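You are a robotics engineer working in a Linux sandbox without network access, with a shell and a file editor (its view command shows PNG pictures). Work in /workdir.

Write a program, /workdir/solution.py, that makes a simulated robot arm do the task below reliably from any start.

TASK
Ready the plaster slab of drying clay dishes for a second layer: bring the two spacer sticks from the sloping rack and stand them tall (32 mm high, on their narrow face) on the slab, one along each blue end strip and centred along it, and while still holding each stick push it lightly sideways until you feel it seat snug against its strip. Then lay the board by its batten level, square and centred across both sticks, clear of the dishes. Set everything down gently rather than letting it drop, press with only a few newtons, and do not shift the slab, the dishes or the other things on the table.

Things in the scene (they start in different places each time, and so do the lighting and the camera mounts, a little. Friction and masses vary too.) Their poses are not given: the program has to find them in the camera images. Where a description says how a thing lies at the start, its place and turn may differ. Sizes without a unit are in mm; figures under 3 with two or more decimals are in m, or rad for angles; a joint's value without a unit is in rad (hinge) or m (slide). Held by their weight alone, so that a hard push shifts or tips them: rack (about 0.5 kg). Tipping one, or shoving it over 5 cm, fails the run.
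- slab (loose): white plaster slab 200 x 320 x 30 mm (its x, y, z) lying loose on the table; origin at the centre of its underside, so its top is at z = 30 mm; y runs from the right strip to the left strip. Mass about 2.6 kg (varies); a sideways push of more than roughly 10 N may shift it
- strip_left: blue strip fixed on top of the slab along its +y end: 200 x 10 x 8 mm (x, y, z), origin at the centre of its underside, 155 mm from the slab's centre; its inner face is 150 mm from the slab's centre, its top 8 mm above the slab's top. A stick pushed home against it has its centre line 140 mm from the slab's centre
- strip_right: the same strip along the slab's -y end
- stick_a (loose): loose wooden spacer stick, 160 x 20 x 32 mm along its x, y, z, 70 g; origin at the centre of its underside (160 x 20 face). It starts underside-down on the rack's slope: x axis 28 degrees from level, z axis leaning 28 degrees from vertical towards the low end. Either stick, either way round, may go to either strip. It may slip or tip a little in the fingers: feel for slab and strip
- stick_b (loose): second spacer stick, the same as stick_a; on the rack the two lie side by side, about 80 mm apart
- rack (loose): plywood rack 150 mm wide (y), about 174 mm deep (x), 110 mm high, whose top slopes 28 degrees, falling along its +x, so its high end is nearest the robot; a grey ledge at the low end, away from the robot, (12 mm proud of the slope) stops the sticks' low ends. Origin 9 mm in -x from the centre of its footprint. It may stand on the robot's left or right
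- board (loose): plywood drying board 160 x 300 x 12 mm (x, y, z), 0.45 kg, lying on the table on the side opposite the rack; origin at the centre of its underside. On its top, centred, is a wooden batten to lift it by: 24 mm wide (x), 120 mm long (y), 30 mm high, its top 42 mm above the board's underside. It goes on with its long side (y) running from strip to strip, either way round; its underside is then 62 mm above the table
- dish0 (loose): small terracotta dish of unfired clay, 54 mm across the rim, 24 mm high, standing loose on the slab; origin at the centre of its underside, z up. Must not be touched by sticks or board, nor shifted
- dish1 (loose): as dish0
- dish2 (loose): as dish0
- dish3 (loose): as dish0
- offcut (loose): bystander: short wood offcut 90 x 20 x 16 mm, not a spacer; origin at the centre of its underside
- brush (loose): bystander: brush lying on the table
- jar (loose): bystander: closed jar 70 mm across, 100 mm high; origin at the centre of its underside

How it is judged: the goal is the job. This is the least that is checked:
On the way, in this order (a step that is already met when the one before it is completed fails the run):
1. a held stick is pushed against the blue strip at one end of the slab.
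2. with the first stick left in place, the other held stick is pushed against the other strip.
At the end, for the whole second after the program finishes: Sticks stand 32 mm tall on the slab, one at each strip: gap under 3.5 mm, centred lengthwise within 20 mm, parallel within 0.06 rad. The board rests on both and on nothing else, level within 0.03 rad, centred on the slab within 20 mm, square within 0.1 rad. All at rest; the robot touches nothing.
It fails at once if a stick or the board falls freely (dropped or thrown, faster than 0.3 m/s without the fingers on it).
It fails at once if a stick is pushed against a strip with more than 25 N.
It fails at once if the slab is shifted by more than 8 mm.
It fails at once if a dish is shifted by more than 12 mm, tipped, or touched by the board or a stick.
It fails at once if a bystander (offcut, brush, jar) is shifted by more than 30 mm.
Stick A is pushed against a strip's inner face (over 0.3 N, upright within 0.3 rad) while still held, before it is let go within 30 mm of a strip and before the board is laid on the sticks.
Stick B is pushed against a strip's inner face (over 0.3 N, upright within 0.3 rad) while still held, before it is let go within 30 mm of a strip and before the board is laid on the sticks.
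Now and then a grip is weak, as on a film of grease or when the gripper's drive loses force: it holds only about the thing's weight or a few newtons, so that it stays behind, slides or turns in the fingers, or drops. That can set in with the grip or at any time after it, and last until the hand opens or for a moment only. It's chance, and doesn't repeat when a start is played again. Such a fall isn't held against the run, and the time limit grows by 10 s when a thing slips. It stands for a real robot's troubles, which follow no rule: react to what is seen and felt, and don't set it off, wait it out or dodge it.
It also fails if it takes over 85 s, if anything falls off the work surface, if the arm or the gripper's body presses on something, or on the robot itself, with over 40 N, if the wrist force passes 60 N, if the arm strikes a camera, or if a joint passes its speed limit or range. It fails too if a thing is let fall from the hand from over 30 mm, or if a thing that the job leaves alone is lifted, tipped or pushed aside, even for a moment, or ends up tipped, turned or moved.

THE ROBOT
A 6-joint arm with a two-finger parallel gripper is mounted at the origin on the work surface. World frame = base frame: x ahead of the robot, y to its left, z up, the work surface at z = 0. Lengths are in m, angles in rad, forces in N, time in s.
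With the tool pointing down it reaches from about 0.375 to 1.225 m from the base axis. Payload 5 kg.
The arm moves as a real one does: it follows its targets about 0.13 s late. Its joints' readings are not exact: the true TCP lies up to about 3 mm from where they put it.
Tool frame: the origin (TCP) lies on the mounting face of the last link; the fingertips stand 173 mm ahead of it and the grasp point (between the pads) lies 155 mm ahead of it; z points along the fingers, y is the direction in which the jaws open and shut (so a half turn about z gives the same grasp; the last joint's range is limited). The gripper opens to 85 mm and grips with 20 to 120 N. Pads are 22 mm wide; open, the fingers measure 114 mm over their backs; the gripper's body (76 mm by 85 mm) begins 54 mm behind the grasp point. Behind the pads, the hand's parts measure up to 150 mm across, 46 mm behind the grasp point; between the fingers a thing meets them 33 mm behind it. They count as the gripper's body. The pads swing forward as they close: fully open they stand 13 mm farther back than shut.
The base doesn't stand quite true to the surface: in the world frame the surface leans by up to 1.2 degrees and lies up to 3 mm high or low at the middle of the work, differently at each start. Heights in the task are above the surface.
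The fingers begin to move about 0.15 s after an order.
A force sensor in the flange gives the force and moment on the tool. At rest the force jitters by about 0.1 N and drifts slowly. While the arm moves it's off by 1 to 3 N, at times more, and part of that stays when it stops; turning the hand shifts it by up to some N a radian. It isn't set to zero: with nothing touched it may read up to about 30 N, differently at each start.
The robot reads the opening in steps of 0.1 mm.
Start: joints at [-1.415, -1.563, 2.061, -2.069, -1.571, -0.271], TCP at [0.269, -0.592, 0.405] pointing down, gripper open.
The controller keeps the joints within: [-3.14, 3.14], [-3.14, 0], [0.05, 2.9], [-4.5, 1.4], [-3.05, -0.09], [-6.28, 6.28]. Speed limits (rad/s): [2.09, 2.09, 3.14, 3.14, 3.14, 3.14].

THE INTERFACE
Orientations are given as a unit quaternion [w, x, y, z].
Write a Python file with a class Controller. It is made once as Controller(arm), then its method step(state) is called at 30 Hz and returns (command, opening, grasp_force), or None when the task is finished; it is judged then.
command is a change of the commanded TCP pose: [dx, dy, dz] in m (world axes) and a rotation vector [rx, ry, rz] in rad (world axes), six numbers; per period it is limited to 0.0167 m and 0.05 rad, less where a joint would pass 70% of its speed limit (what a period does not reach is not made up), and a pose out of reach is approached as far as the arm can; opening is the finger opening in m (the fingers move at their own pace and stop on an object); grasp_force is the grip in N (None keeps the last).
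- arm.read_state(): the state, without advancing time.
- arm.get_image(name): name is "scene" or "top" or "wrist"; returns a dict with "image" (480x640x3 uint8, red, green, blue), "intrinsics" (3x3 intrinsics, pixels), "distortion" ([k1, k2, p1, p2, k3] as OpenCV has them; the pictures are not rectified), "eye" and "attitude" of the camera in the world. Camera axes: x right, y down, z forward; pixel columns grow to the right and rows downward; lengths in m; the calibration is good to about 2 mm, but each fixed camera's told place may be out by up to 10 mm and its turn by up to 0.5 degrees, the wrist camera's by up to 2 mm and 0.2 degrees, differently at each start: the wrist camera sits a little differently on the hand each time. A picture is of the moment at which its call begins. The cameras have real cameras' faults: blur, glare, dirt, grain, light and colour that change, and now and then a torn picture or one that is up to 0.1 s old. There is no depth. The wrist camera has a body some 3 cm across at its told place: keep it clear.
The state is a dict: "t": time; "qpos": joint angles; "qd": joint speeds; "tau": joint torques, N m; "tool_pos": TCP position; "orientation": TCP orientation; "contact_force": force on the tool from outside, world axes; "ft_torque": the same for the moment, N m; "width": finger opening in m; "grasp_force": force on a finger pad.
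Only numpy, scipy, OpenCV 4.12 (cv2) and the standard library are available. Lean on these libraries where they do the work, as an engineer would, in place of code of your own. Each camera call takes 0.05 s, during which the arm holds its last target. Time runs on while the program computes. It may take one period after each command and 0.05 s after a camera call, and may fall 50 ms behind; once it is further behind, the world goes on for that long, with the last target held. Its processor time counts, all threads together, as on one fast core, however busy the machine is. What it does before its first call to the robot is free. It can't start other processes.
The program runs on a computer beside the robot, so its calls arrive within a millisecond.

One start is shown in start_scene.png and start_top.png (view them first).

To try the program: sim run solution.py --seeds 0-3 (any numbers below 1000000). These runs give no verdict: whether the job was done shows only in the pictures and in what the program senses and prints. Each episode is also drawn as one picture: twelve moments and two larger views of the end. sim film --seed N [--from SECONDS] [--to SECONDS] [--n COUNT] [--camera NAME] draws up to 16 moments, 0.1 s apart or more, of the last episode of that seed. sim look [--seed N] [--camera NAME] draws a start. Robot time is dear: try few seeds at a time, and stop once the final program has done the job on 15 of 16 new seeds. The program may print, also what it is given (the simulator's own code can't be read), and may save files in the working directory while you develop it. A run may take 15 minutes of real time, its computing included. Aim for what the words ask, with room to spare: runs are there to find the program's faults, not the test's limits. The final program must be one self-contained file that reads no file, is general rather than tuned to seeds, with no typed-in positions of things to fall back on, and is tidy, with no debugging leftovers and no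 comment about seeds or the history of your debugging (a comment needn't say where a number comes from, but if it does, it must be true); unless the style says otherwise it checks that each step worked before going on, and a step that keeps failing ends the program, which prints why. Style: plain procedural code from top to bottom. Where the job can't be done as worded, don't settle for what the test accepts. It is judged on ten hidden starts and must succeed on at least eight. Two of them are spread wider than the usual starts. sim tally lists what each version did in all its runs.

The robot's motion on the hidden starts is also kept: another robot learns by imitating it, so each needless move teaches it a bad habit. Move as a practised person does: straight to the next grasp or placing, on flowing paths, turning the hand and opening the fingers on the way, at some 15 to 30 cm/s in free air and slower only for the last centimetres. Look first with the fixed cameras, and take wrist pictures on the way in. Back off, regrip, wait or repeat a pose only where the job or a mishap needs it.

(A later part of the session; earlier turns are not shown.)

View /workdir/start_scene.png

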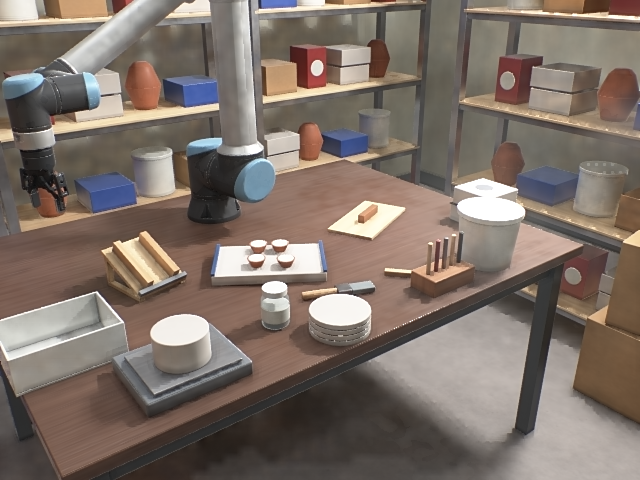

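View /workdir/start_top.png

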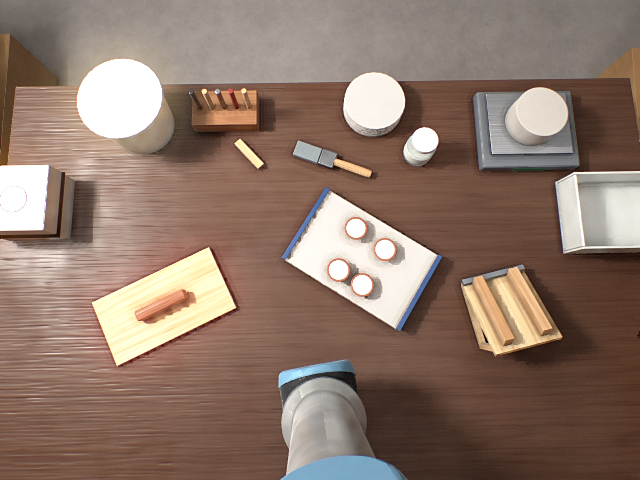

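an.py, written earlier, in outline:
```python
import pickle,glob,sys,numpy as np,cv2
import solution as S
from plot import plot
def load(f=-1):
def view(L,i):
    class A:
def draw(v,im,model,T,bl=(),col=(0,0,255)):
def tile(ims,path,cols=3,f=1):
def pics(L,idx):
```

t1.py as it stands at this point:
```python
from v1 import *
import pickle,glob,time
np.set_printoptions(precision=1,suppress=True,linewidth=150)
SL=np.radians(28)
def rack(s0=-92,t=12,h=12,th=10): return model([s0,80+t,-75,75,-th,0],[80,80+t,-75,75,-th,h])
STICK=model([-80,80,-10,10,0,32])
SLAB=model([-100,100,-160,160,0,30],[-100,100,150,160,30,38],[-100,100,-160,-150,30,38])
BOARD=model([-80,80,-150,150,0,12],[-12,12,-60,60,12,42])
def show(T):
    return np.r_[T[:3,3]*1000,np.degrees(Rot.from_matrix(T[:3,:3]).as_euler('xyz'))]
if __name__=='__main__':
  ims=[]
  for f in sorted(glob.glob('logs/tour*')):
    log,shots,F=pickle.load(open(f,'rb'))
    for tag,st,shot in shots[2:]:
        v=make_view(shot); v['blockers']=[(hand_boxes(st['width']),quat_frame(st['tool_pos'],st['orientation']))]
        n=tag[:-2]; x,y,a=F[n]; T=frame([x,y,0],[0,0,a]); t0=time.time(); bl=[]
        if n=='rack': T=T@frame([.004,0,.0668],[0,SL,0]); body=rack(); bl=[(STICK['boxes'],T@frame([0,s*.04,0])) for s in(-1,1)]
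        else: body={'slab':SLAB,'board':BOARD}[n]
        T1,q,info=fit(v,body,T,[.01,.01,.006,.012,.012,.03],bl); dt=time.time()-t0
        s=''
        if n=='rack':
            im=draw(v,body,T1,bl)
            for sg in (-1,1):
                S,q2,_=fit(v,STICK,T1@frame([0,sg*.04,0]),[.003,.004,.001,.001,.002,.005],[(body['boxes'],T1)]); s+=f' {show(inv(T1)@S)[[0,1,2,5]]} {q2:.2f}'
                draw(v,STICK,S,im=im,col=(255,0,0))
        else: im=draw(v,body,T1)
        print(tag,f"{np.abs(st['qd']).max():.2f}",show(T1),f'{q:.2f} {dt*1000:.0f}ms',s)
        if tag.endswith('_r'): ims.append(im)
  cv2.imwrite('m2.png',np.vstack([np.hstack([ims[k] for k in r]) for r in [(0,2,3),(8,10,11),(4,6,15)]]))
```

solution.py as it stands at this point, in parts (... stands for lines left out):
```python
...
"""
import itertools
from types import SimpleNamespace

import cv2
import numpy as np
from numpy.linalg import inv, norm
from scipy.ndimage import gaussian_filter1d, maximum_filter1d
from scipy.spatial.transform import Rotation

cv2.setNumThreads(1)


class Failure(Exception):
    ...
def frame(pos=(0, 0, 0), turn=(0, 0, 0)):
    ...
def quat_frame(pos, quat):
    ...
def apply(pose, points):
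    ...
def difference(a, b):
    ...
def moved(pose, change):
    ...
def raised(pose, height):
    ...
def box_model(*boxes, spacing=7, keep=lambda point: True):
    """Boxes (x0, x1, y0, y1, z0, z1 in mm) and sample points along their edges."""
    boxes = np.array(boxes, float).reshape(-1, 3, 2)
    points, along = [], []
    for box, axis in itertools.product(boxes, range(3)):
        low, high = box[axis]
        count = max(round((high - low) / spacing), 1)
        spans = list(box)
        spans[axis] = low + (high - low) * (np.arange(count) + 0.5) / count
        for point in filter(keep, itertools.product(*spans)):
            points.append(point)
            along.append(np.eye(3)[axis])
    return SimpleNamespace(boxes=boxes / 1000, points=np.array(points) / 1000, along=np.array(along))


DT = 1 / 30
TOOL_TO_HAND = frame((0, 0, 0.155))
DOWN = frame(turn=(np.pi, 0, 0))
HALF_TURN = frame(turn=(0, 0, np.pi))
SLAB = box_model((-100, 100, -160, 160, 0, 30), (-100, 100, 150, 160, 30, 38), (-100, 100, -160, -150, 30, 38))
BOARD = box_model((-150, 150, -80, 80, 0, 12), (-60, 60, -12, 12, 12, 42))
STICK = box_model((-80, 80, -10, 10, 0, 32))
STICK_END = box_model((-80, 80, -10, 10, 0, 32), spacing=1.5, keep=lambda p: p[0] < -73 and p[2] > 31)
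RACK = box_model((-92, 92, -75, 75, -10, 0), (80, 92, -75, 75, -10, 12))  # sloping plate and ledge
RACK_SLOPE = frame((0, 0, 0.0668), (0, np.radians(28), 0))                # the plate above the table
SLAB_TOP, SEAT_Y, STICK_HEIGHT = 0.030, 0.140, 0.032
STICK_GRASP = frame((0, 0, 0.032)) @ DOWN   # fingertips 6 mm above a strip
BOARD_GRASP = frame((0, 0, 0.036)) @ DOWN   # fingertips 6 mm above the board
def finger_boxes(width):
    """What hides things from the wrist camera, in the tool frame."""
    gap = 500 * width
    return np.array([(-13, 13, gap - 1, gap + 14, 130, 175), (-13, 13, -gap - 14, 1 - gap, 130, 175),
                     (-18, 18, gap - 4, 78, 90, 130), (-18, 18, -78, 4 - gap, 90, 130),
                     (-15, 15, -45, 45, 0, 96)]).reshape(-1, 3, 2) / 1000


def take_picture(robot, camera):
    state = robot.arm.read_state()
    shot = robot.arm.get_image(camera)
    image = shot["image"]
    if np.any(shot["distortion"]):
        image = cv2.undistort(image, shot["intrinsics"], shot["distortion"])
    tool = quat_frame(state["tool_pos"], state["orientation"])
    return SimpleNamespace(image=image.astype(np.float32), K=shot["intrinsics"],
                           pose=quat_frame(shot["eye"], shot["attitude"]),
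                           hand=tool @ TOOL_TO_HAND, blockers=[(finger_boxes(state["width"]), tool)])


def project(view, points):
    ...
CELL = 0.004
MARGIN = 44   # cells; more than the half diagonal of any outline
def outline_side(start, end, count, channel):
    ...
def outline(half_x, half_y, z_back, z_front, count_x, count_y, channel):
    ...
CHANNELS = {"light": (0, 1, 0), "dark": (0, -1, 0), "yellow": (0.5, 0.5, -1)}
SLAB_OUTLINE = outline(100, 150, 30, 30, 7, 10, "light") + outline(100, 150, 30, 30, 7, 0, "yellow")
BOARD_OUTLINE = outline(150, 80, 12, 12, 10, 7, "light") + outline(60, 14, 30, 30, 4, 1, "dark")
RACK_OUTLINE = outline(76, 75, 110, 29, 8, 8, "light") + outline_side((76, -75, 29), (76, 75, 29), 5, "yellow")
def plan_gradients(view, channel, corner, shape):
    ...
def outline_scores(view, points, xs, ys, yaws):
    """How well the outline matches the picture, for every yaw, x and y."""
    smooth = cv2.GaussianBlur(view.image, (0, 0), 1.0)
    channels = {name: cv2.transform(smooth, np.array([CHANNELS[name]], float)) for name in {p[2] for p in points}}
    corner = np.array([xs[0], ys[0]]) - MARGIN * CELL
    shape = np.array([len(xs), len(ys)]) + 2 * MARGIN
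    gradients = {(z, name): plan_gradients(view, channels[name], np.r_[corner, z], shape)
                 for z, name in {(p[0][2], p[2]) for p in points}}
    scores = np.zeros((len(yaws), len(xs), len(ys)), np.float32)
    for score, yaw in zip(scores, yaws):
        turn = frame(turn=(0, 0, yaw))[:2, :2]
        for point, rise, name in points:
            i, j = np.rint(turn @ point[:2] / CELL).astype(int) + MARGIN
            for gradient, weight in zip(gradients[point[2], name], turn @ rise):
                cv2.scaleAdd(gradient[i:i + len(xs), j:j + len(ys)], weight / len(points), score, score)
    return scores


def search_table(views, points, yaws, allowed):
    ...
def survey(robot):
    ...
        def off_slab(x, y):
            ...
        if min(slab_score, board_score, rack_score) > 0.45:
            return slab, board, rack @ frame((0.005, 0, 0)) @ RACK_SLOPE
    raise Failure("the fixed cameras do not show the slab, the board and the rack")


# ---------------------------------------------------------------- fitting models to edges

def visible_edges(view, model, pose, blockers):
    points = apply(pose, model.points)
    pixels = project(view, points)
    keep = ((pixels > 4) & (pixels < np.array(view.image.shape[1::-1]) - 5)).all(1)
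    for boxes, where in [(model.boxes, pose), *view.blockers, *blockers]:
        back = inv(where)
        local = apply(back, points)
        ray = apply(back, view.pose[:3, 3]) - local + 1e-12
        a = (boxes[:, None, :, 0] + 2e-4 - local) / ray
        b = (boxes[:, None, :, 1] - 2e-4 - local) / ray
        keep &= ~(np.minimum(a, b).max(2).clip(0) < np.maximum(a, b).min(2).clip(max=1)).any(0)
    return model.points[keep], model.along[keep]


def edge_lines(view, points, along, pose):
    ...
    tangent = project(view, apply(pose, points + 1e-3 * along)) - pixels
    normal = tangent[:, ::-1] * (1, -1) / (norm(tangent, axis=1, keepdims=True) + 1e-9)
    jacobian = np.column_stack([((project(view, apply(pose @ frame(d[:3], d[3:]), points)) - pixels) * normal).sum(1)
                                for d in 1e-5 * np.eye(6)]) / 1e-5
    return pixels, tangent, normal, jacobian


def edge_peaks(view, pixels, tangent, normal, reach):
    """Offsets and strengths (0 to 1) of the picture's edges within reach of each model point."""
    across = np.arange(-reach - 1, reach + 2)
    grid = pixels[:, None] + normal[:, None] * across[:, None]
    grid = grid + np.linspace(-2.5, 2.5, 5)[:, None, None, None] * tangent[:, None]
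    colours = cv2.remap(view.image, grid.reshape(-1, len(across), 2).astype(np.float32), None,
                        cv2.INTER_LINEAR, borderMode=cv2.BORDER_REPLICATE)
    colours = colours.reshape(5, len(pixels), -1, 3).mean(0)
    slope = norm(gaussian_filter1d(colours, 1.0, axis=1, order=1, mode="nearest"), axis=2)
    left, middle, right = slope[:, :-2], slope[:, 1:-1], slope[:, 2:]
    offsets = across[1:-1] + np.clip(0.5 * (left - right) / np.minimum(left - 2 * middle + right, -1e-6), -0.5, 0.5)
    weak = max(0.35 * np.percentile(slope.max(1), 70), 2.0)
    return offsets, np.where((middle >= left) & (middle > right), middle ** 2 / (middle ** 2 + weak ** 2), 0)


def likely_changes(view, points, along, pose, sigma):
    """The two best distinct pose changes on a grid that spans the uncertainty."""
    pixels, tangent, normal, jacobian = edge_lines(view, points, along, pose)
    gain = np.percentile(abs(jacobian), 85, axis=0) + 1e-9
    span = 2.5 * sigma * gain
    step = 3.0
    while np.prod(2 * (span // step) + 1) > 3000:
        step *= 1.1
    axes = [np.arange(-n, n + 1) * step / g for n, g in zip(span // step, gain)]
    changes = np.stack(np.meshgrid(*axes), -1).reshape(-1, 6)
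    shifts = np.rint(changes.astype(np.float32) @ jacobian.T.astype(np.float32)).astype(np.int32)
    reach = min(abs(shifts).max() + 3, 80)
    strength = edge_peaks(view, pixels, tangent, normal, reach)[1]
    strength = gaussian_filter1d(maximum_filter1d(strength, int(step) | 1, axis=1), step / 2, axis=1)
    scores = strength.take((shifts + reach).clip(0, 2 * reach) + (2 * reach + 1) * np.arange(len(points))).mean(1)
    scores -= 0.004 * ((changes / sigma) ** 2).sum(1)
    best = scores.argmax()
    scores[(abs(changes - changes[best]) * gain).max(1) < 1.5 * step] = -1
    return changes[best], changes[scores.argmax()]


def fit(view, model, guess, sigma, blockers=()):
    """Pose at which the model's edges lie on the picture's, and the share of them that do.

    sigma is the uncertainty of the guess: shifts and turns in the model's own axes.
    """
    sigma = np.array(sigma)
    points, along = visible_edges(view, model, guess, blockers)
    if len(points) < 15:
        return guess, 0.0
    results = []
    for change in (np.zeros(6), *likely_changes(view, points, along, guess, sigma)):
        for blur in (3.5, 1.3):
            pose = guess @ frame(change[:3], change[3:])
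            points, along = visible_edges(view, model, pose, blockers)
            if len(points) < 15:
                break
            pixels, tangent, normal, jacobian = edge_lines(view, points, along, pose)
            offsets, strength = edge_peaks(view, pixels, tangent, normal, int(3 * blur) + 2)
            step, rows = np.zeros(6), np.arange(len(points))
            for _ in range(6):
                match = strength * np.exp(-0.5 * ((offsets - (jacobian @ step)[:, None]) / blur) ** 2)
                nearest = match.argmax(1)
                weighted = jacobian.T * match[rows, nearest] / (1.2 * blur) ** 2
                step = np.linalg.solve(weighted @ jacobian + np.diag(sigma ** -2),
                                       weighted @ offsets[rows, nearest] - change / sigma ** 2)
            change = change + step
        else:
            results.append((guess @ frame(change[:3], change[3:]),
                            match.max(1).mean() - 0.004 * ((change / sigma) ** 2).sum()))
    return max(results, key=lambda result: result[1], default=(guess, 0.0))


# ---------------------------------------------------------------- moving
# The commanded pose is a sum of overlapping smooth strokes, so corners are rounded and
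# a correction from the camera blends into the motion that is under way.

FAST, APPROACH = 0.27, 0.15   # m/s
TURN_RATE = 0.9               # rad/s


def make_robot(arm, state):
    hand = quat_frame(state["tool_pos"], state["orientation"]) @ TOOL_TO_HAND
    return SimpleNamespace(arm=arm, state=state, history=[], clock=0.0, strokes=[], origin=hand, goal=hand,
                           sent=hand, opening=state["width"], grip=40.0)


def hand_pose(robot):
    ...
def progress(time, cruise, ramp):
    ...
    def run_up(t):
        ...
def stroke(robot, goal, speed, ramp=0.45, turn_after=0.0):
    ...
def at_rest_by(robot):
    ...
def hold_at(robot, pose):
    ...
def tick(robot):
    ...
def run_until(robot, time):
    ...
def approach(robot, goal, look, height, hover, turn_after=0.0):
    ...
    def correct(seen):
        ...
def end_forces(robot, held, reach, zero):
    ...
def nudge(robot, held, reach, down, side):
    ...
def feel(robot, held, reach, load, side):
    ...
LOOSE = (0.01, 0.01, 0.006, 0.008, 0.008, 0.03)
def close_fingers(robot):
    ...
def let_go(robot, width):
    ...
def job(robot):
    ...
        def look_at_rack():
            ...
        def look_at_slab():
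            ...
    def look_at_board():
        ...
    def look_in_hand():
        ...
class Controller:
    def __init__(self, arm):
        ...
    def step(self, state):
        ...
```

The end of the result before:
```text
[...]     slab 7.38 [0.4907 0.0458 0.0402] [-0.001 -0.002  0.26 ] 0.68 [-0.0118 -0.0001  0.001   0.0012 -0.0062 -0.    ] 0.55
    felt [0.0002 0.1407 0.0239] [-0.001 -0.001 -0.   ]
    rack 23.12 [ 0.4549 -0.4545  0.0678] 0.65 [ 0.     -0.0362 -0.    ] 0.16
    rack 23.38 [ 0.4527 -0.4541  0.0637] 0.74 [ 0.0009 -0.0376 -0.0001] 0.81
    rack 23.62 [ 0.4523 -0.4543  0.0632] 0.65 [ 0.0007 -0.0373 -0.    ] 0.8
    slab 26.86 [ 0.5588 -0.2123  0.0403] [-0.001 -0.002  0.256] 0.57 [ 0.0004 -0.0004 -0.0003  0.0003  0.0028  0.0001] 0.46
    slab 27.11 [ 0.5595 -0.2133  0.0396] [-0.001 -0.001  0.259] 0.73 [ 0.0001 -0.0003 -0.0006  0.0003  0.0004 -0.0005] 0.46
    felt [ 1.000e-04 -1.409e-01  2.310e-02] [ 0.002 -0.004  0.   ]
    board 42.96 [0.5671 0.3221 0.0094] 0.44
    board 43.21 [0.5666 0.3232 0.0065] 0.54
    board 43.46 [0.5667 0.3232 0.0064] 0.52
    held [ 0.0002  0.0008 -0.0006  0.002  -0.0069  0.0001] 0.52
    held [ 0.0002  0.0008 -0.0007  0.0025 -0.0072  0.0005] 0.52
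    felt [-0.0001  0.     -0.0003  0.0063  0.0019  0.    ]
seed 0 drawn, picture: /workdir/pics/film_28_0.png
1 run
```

```bash
cd /workdir; python3 -c "
from an import *
L=load(); tile(pics(L,[2,3,4,5,6,7,8,9,10,14,15,16,20,22,23,24]),'m2.png',4,.78); forces(L,7.5,21); forces(L,44,56,'m3.png')"
```

View /workdir/m2.png

View /workdir/m1.png

View /workdir/m3.png

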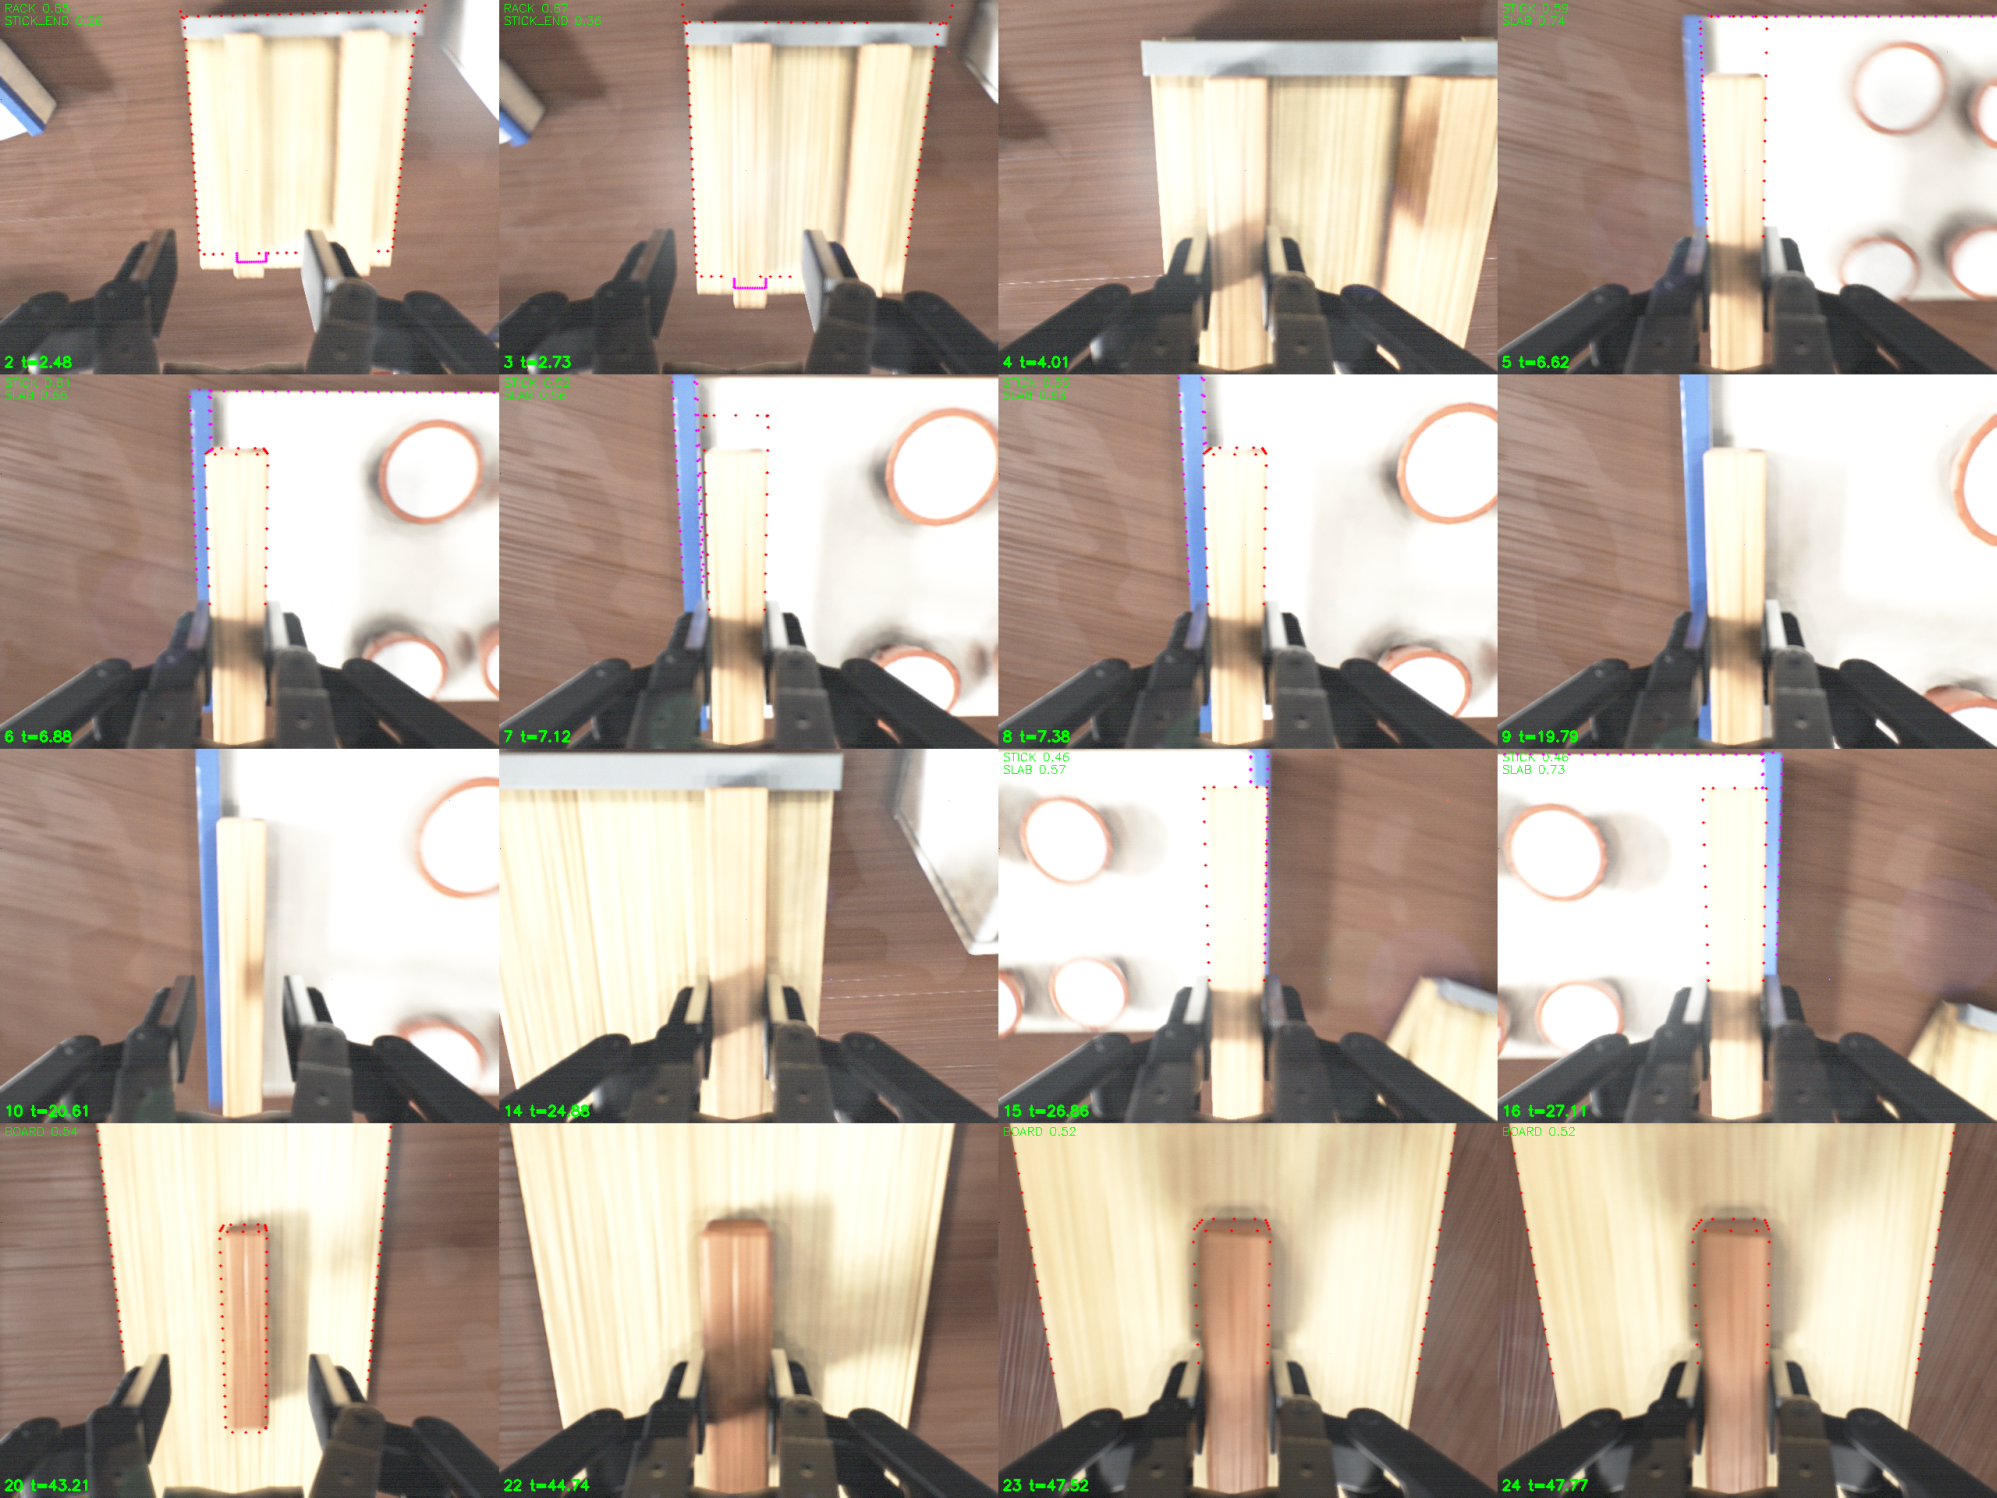

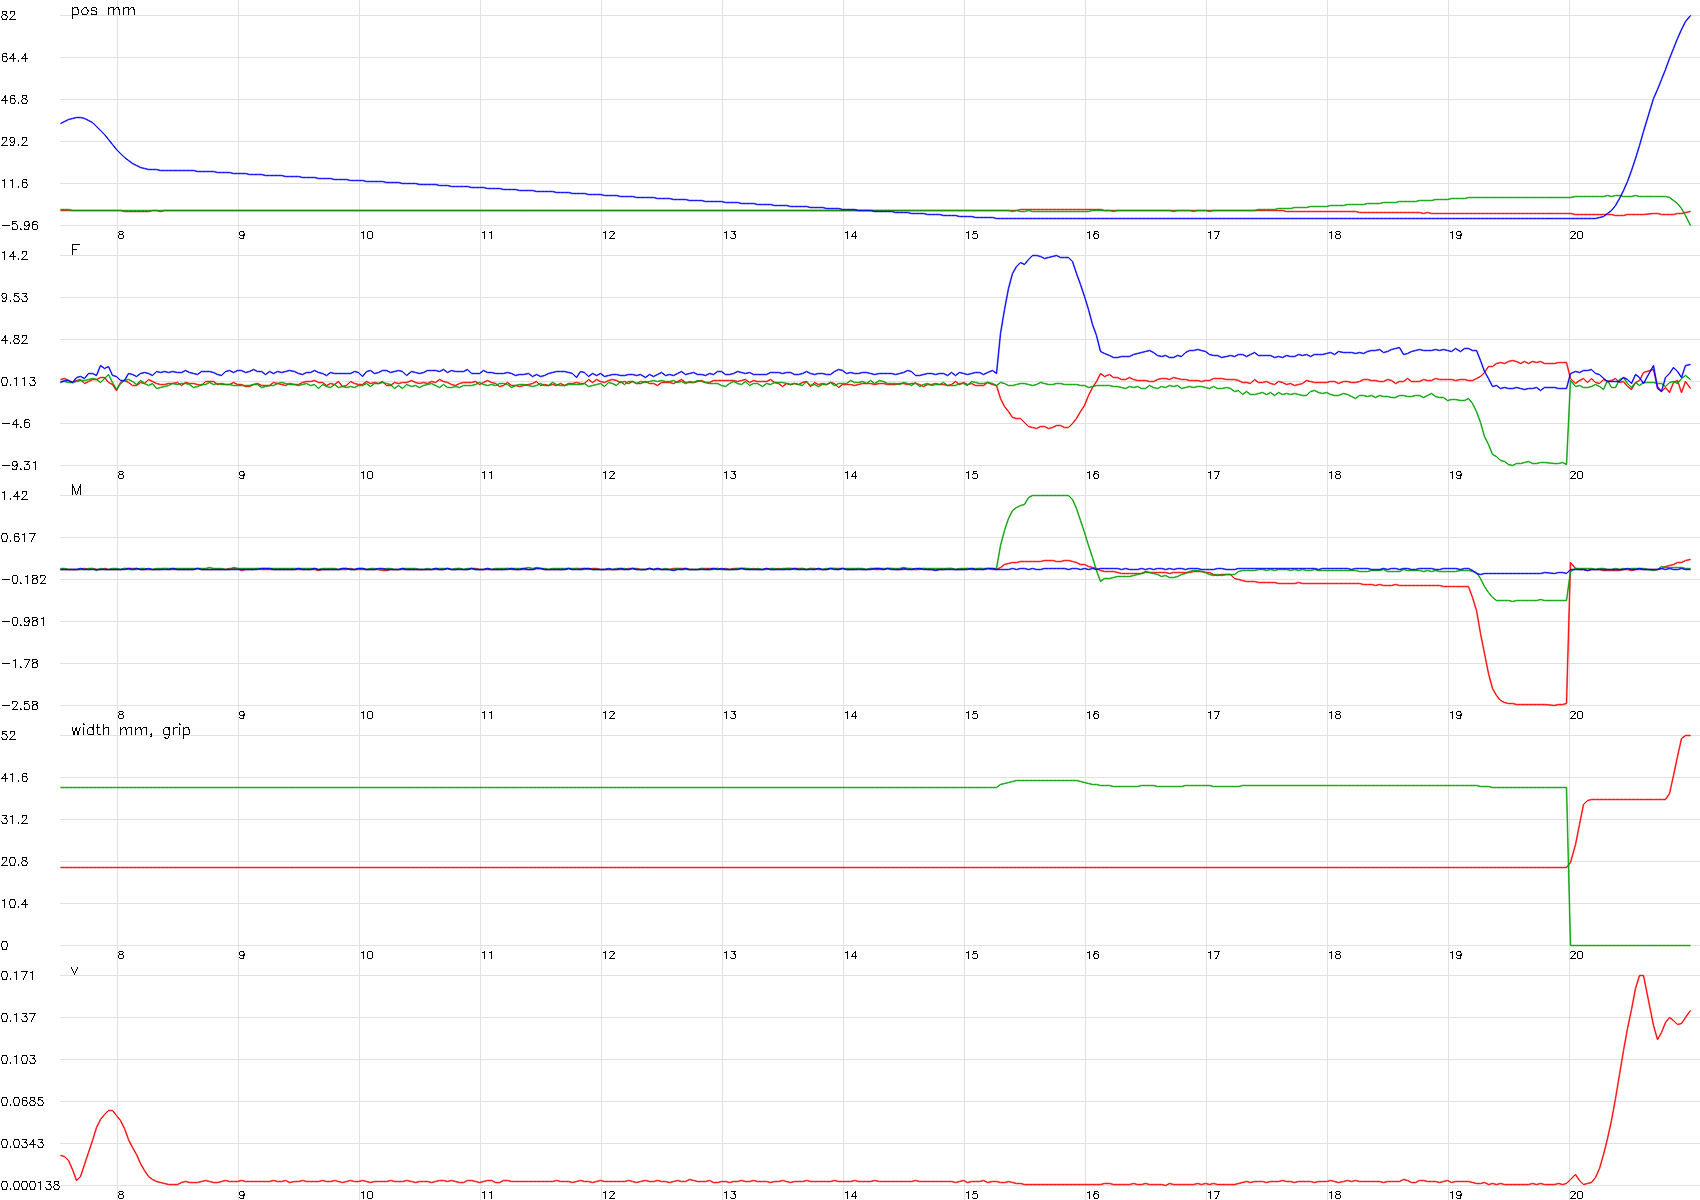

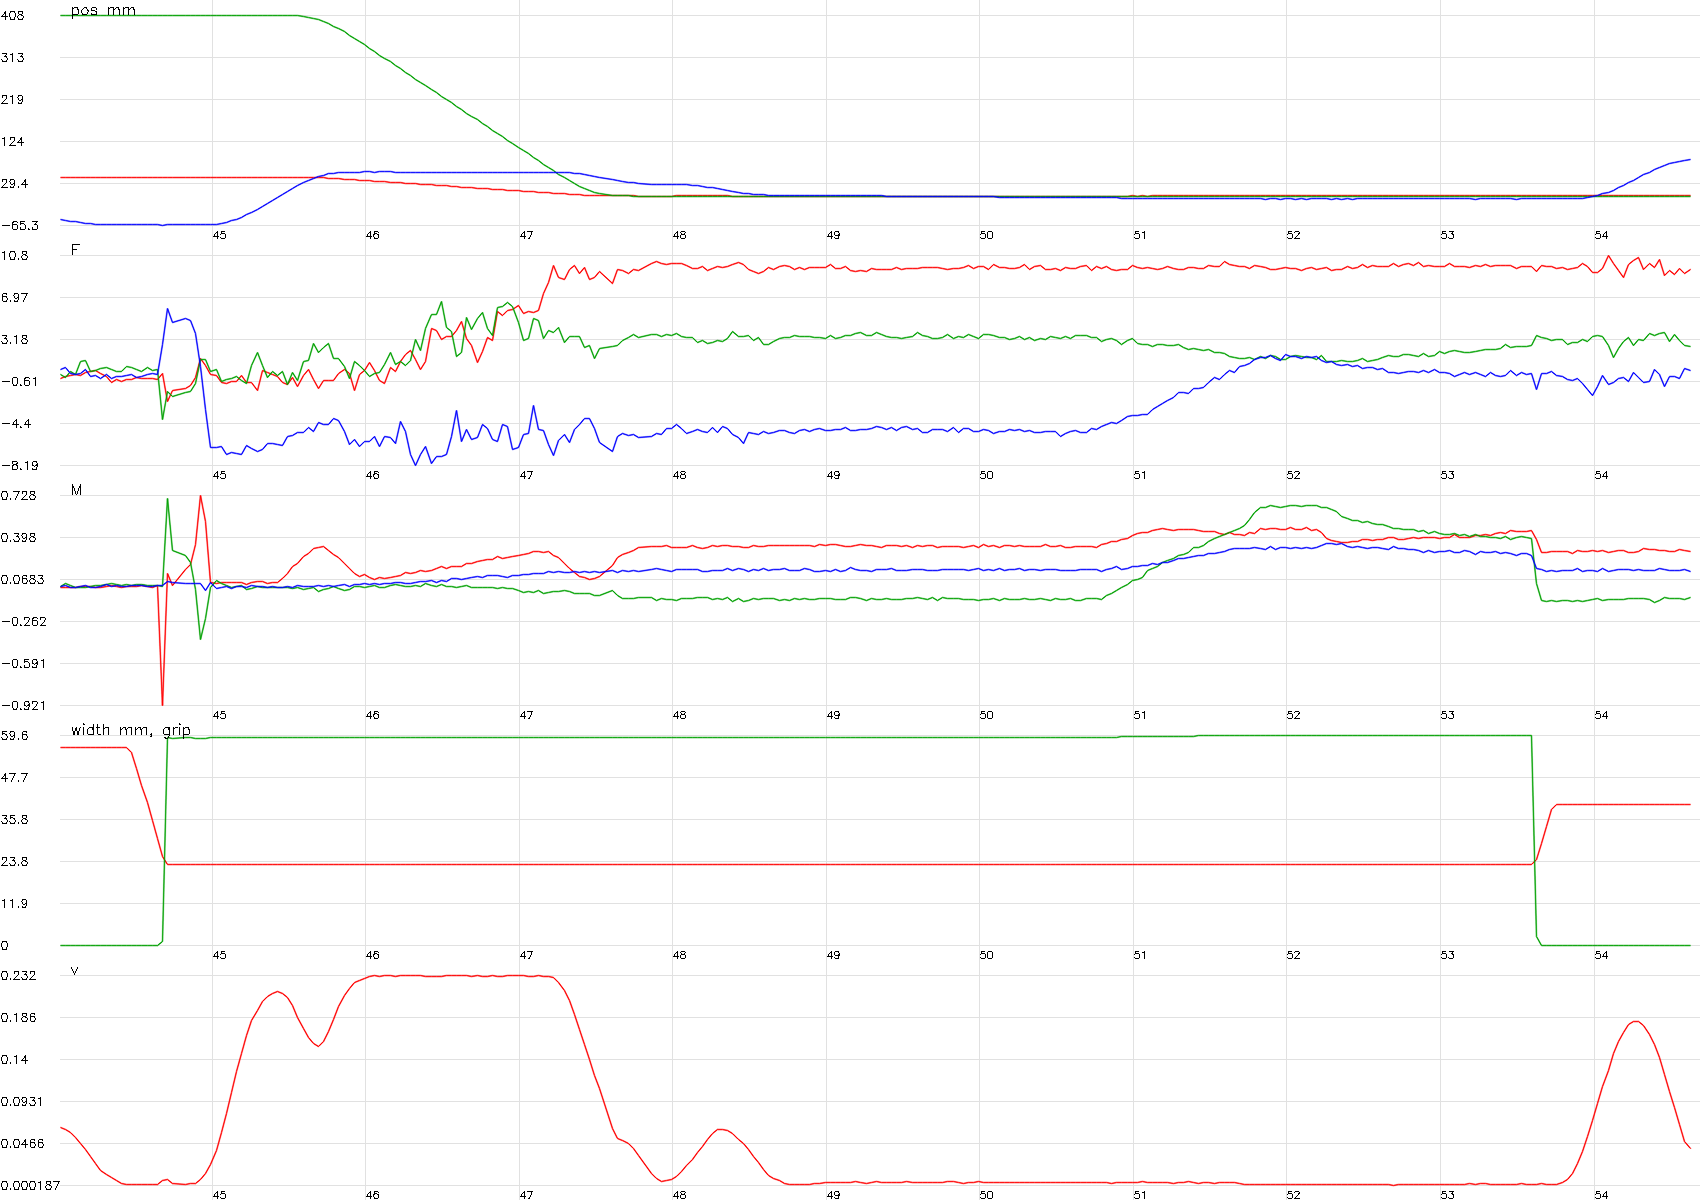

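```bash
cd /workdir; python3 - <<'E'
s=open('solution.py').read()
a=s.index('def edge_peaks'); b=s.index('# ---------------------------------------------------------------- moving')
s=s[:a]+'''def edge_peaks(view, pixels, tangent, normal, reach):
    """Offsets and strengths (0 to 1) of the clearest picture edges near each model point."""
    across = np.arange(-reach - 1, reach + 2)
    grid = pixels[:, None] + normal[:, None] * across[:, None]
    grid = grid + np.array([-2, 0, 2])[:, None, None, None] * tangent[:, None]
    colours = cv2.remap(view.image, grid.reshape(-1, len(across), 2).astype(np.float32), None,
                        cv2.INTER_LINEAR, borderMode=cv2.BORDER_REPLICATE)
    colours = colours.reshape(3, len(pixels), -1, 3).mean(0)
    slope = norm(gaussian_filter1d(colours, 1.0, axis=1, order=1, mode="nearest"), axis=2)
    left, middle, right = slope[:, :-2], slope[:, 1:-1], slope[:, 2:]
    offsets = across[1:-1] + np.clip(0.5 * (left - right) / np.minimum(left - 2 * middle + right, -1e-6), -0.5, 0.5)
    strength = np.where((middle >= left) & (middle > right), middle ** 2 / (middle ** 2 + view.faint ** 2), 0)
    clearest = np.argsort(-strength, axis=1)[:, :3 + reach // 12]
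    return np.take_along_axis(offsets, clearest, 1), np.take_along_axis(strength, clearest, 1)


def settle(jacobian, offsets, strength, starts, done, sigma, blurs):
    """Robust least squares from several starts at once; returns the changes and each point's match."""
    changes, rows = starts, np.arange(len(jacobian))
    products = (jacobian[:, :, None] * jacobian[:, None, :]).reshape(-1, 36)
    for blur in blurs:
        match = strength * np.exp(-0.5 * ((offsets - (changes @ jacobian.T)[..., None]) / blur) ** 2)
        weights = match.max(2) / (1.2 * blur) ** 2
        pull = (weights * offsets[rows, match.argmax(2)]) @ jacobian - done / sigma ** 2
        changes = np.linalg.solve((weights @ products).reshape(-1, 6, 6) + np.diag(sigma ** -2), pull[..., None])[..., 0]
    return changes, match.max(2)


def evidence(match, changes, sigma):
    return (match - 0.25).sum(-1) - 0.4 * ((changes / sigma) ** 2).sum(-1)


def likely_changes(view, points, along, pose, sigma):
    """The best few distinct pose changes within the uncertainty."""
    pixels, tangent, normal, jacobian = edge_lines(view, points, along, pose)
    starts = SPREAD * sigma
    shifts = np.rint(starts @ jacobian.T).astype(np.int32)
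    reach = int(min(abs(shifts).max() + 3, 80))
    offsets, strength = edge_peaks(view, pixels, tangent, normal, reach)
    blur = max(2.5, reach / 14)
    nearby = (strength[..., None] * np.exp(-0.5 * ((offsets[..., None] - np.arange(-reach, reach + 1)) / blur) ** 2)).max(1)
    scores = nearby.take((shifts + reach).clip(0, 2 * reach) + (2 * reach + 1) * np.arange(len(points))).sum(1)
    changes, match = settle(jacobian, offsets, strength, starts[np.argsort(-scores)[:30]], 0, sigma,
                            np.geomspace(1.3 * blur, 2, 5))
    distinct = []
    for change in changes[np.argsort(-evidence(match, changes, sigma))]:
        if all(abs(jacobian @ (change - other)).max() > 6 for other in distinct):
            distinct.append(change)
    return distinct[:3]


def fit(view, model, guess, sigma, blockers=()):
    """Pose at which the model's edges lie on the picture's, and the share of them that do.

    sigma is the uncertainty of the guess: shifts and turns in the model's own axes.
    """
    sigma = np.array(sigma)
    best, best_evidence = (guess, 0.0), -np.inf
    points, along = visible_edges(view, model, guess, blockers)
    if len(points) < 15:
        return best
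    for change in (np.zeros(6), *likely_changes(view, points, along, guess, sigma)):
        pose = guess @ frame(change[:3], change[3:])
        points, along = visible_edges(view, model, pose, blockers)
        if len(points) < 15:
            continue
        pixels, tangent, normal, jacobian = edge_lines(view, points, along, pose)
        offsets, strength = edge_peaks(view, pixels, tangent, normal, 12)
        (step,), (match,) = settle(jacobian, offsets, strength, np.zeros((1, 6)), change, sigma,
                                   np.geomspace(4, 1.4, 9))
        change = change + step
        if evidence(match, change, sigma) > best_evidence:
            best, best_evidence = (guess @ frame(change[:3], change[3:]), match.mean()), evidence(match, change, sigma)
    return best


'''+s[b:]
s=s.replace("from scipy.ndimage import gaussian_filter1d, maximum_filter1d","from scipy.ndimage import gaussian_filter1d")
s=s.replace("def visible_edges(","SPREAD = np.random.default_rng(0).normal(0, 1.25, (2000, 6))   # trial pose changes, in sigmas\n\n\ndef visible_edges(")
s=s.replace("count = max(round((high - low) / spacing), 1)","count = max(round((high - low) / spacing), 7 if axis < 2 and high - low > 15 else 1)")
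s=s.replace('''    return np.array([(-13, 13, gap - 1, gap + 14, 130, 175), (-13, 13, -gap - 14, 1 - gap, 130, 175),
                     (-18, 18, gap - 4, 78, 90, 130), (-18, 18, -78, 4 - gap, 90, 130),
                     (-15, 15, -45, 45, 0, 96)]).reshape(-1, 3, 2) / 1000''','''    finger = np.array([(-13, 13, gap, gap + 11, 130, 174), (-11, 11, gap, gap + 22, 100, 140),
                       (-12, 12, gap, gap + 38, 90, 122), (-10, 10, gap, gap + 52, 80, 112),
                       (-12, 12, 0, 75, 0, 98)]).reshape(-1, 3, 2) / 1000
    other = finger.copy()
    other[:, 1] = -finger[:, 1, ::-1]
    return np.concatenate([finger, other])''')
s=s.replace('''    return SimpleNamespace(image=image.astype(np.float32), K=shot["intrinsics"],''','''    image = cv2.GaussianBlur(image.astype(np.float32), (0, 0), 0.8)
    dark, bright = np.percentile(image[:300:8, ::8, 1], (5, 95))
    return SimpleNamespace(image=image, faint=1.5 + 0.02 * (bright - dark), K=shot["intrinsics"],''')
s=s.replace("smooth = cv2.GaussianBlur(view.image, (0, 0), 1.0)\n    channels = {name: cv2.transform(smooth,","channels = {name: cv2.transform(view.image,")
open('solution.py','w').write(s)
E
cat > t3.py <<'E'
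from an import *
import time
L=load(); ims=[]
for i in (2,6,10,20,23,22):
    v=view(L,i); im=v.image[:,:,::-1].astype(np.uint8).copy()
    u,w=np.meshgrid(np.arange(6,634,5),np.arange(200,474,5)); P=S.apply(v.pose,(np.c_[u.ravel(),w.ravel(),np.ones(u.size)]@np.linalg.inv(v.K).T)*.3)
    m=S.SimpleNamespace(boxes=np.array([[[9,9.1]]*3]),points=P,along=P); draw(v,im,m,np.eye(4),col=(0,200,0)); ims.append(im)
tile(ims,'m1.png')
rng=np.random.default_rng(1)
for j,m,g,s,bl,r in L['fit']:
    v=view(L,j); t0=time.time(); T,q=S.fit(v,getattr(S,m),g,s,bl); dt=time.time()-t0
    d=[S.difference(T,S.fit(v,getattr(S,m),T@S.frame(*(rng.normal(size=6)*s).reshape(2,3)),s,bl)[0]) for _ in range(10)]
    ref=np.linalg.inv(v.hand) if m=='STICK' else np.eye(4)
    print(j,m,(ref@T)[:3,3]*1000,f'{q:.2f} {dt*1000:.0f}ms',np.round(np.linalg.norm(np.array(d)[:,:3],axis=1)*1000))
E
OMP_NUM_THREADS=1 python3 t3.py
```

View /workdir/m1.png

```text
2 RACK [ 453.5609 -453.534    64.5065] 0.79 15ms [0. 0. 0. 0. 0. 0. 0. 0. 0. 0.]
2 STICK_END [ 466.6103 -419.7006   58.4838] 0.19 4ms [0. 1. 1. 0. 1. 1. 0. 0. 2. 0.]
3 RACK [ 452.1843 -453.7657   63.2454] 0.85 12ms [0. 0. 0. 0. 0. 0. 0. 0. 0. 0.]
3 STICK_END [ 465.3406 -417.9936   56.6161] 0.23 4ms [2. 2. 2. 2. 2. 2. 2. 2. 2. 2.]
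5 STICK [ 6.3119  0.2936 29.5508] 0.77 5ms [ 2. 18.  0.  1. 18.  1.  5.  1. 18.  1.]
5 SLAB [525.381  -82.2671   3.707 ] 0.80 13ms [ 0.  1.  1.  1.  0.  9. 13.  0.  1. 10.]
6 STICK [ 6.1941  0.2918 29.679 ] 0.76 5ms [ 4.  4.  1.  1. 18.  0.  1.  1.  7. 18.]
6 SLAB [525.0157 -83.3609   1.3262] 0.89 14ms [7. 8. 7. 0. 0. 1. 0. 0. 0. 0.]
7 STICK [-12.2293   0.4038  28.9463] 0.65 9ms [ 3.  1.  1.  2.  0.  2.  2. 10.  1.  3.]
7 SLAB [524.7681 -85.2028  10.8333] 0.77 18ms [ 8. 11.  9.  1.  9.  4.  6.  7. 17.  7.]
8 STICK [-12.0369   0.3572  28.1541] 0.64 7ms [3. 0. 1. 1. 2. 1. 1. 2. 1. 0.]
8 SLAB [526.7965 -84.3621  10.4845] 0.80 9ms [21. 19. 18. 19. 11. 17. 18. 45. 25. 10.]
11 RACK [ 454.2782 -454.5497   66.5358] 0.86 19ms [1. 1. 1. 1. 1. 1. 1. 1. 1. 1.]
11 STICK_END [ 455.53   -490.9066   65.7926] 0.66 7ms [0. 0. 1. 1. 1. 0. 0. 1. 1. 2.]
12 RACK [ 452.6299 -454.1158   63.633 ] 0.91 20ms [ 0.  0. 13.  0. 13.  0.  0. 13.  0.  0.]
12 STICK_END [ 450.6409 -491.696    63.1819] 0.94 5ms [0. 0. 0. 0. 0. 0. 0. 0. 1. 0.]
13 RACK [ 441.6814 -453.356    69.6404] 0.66 19ms [12.  0. 12. 12.  0.  0.  6. 12.  0. 12.]
13 STICK_END [ 450.0875 -491.5264   62.4664] 0.94 4ms [0. 0. 1. 0. 0. 0. 0. 0. 0. 0.]
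15 STICK [ 0.2566  0.3939 30.6583] 0.62 6ms [ 3. 11.  1.  2.  1. 12.  1.  1.  2.  6.]
15 SLAB [526.6252 -81.4487   6.8766] 0.74 8ms [10. 17. 13. 13.  8. 13.  6. 11.  4.  3.]
16 STICK [ 9.2329  0.4034 32.1505] 0.61 5ms [ 1.  0.  4.  1.  3. 10.  5.  2.  1.  4.]
16 SLAB [525.6384 -83.1577   3.9473] 0.89 12ms [ 0.  0. 11. 13. 10. 10. 18.  1.  2.  0.]
19 BOARD [570.68   322.0925   9.0405] 0.60 16ms [1. 1. 4. 0. 0. 1. 0. 0. 0. 0.]
20 BOARD [569.7227 323.0983   6.6437] 0.73 14ms [0. 0. 0. 0. 0. 0. 0. 0. 0. 0.]
21 BOARD [569.3924 323.0342   6.4016] 0.67 14ms [0. 0. 0. 0. 0. 2. 0. 0. 0. 0.]
23 BOARD [526.5942 -77.6691 113.2311] 0.66 12ms [0. 0. 0. 0. 0. 0. 0. 0. 0. 0.]
24 BOARD [525.5987 -83.6852  99.7378] 0.66 10ms [2. 0. 0. 0. 0. 0. 0. 0. 0. 2.]
```

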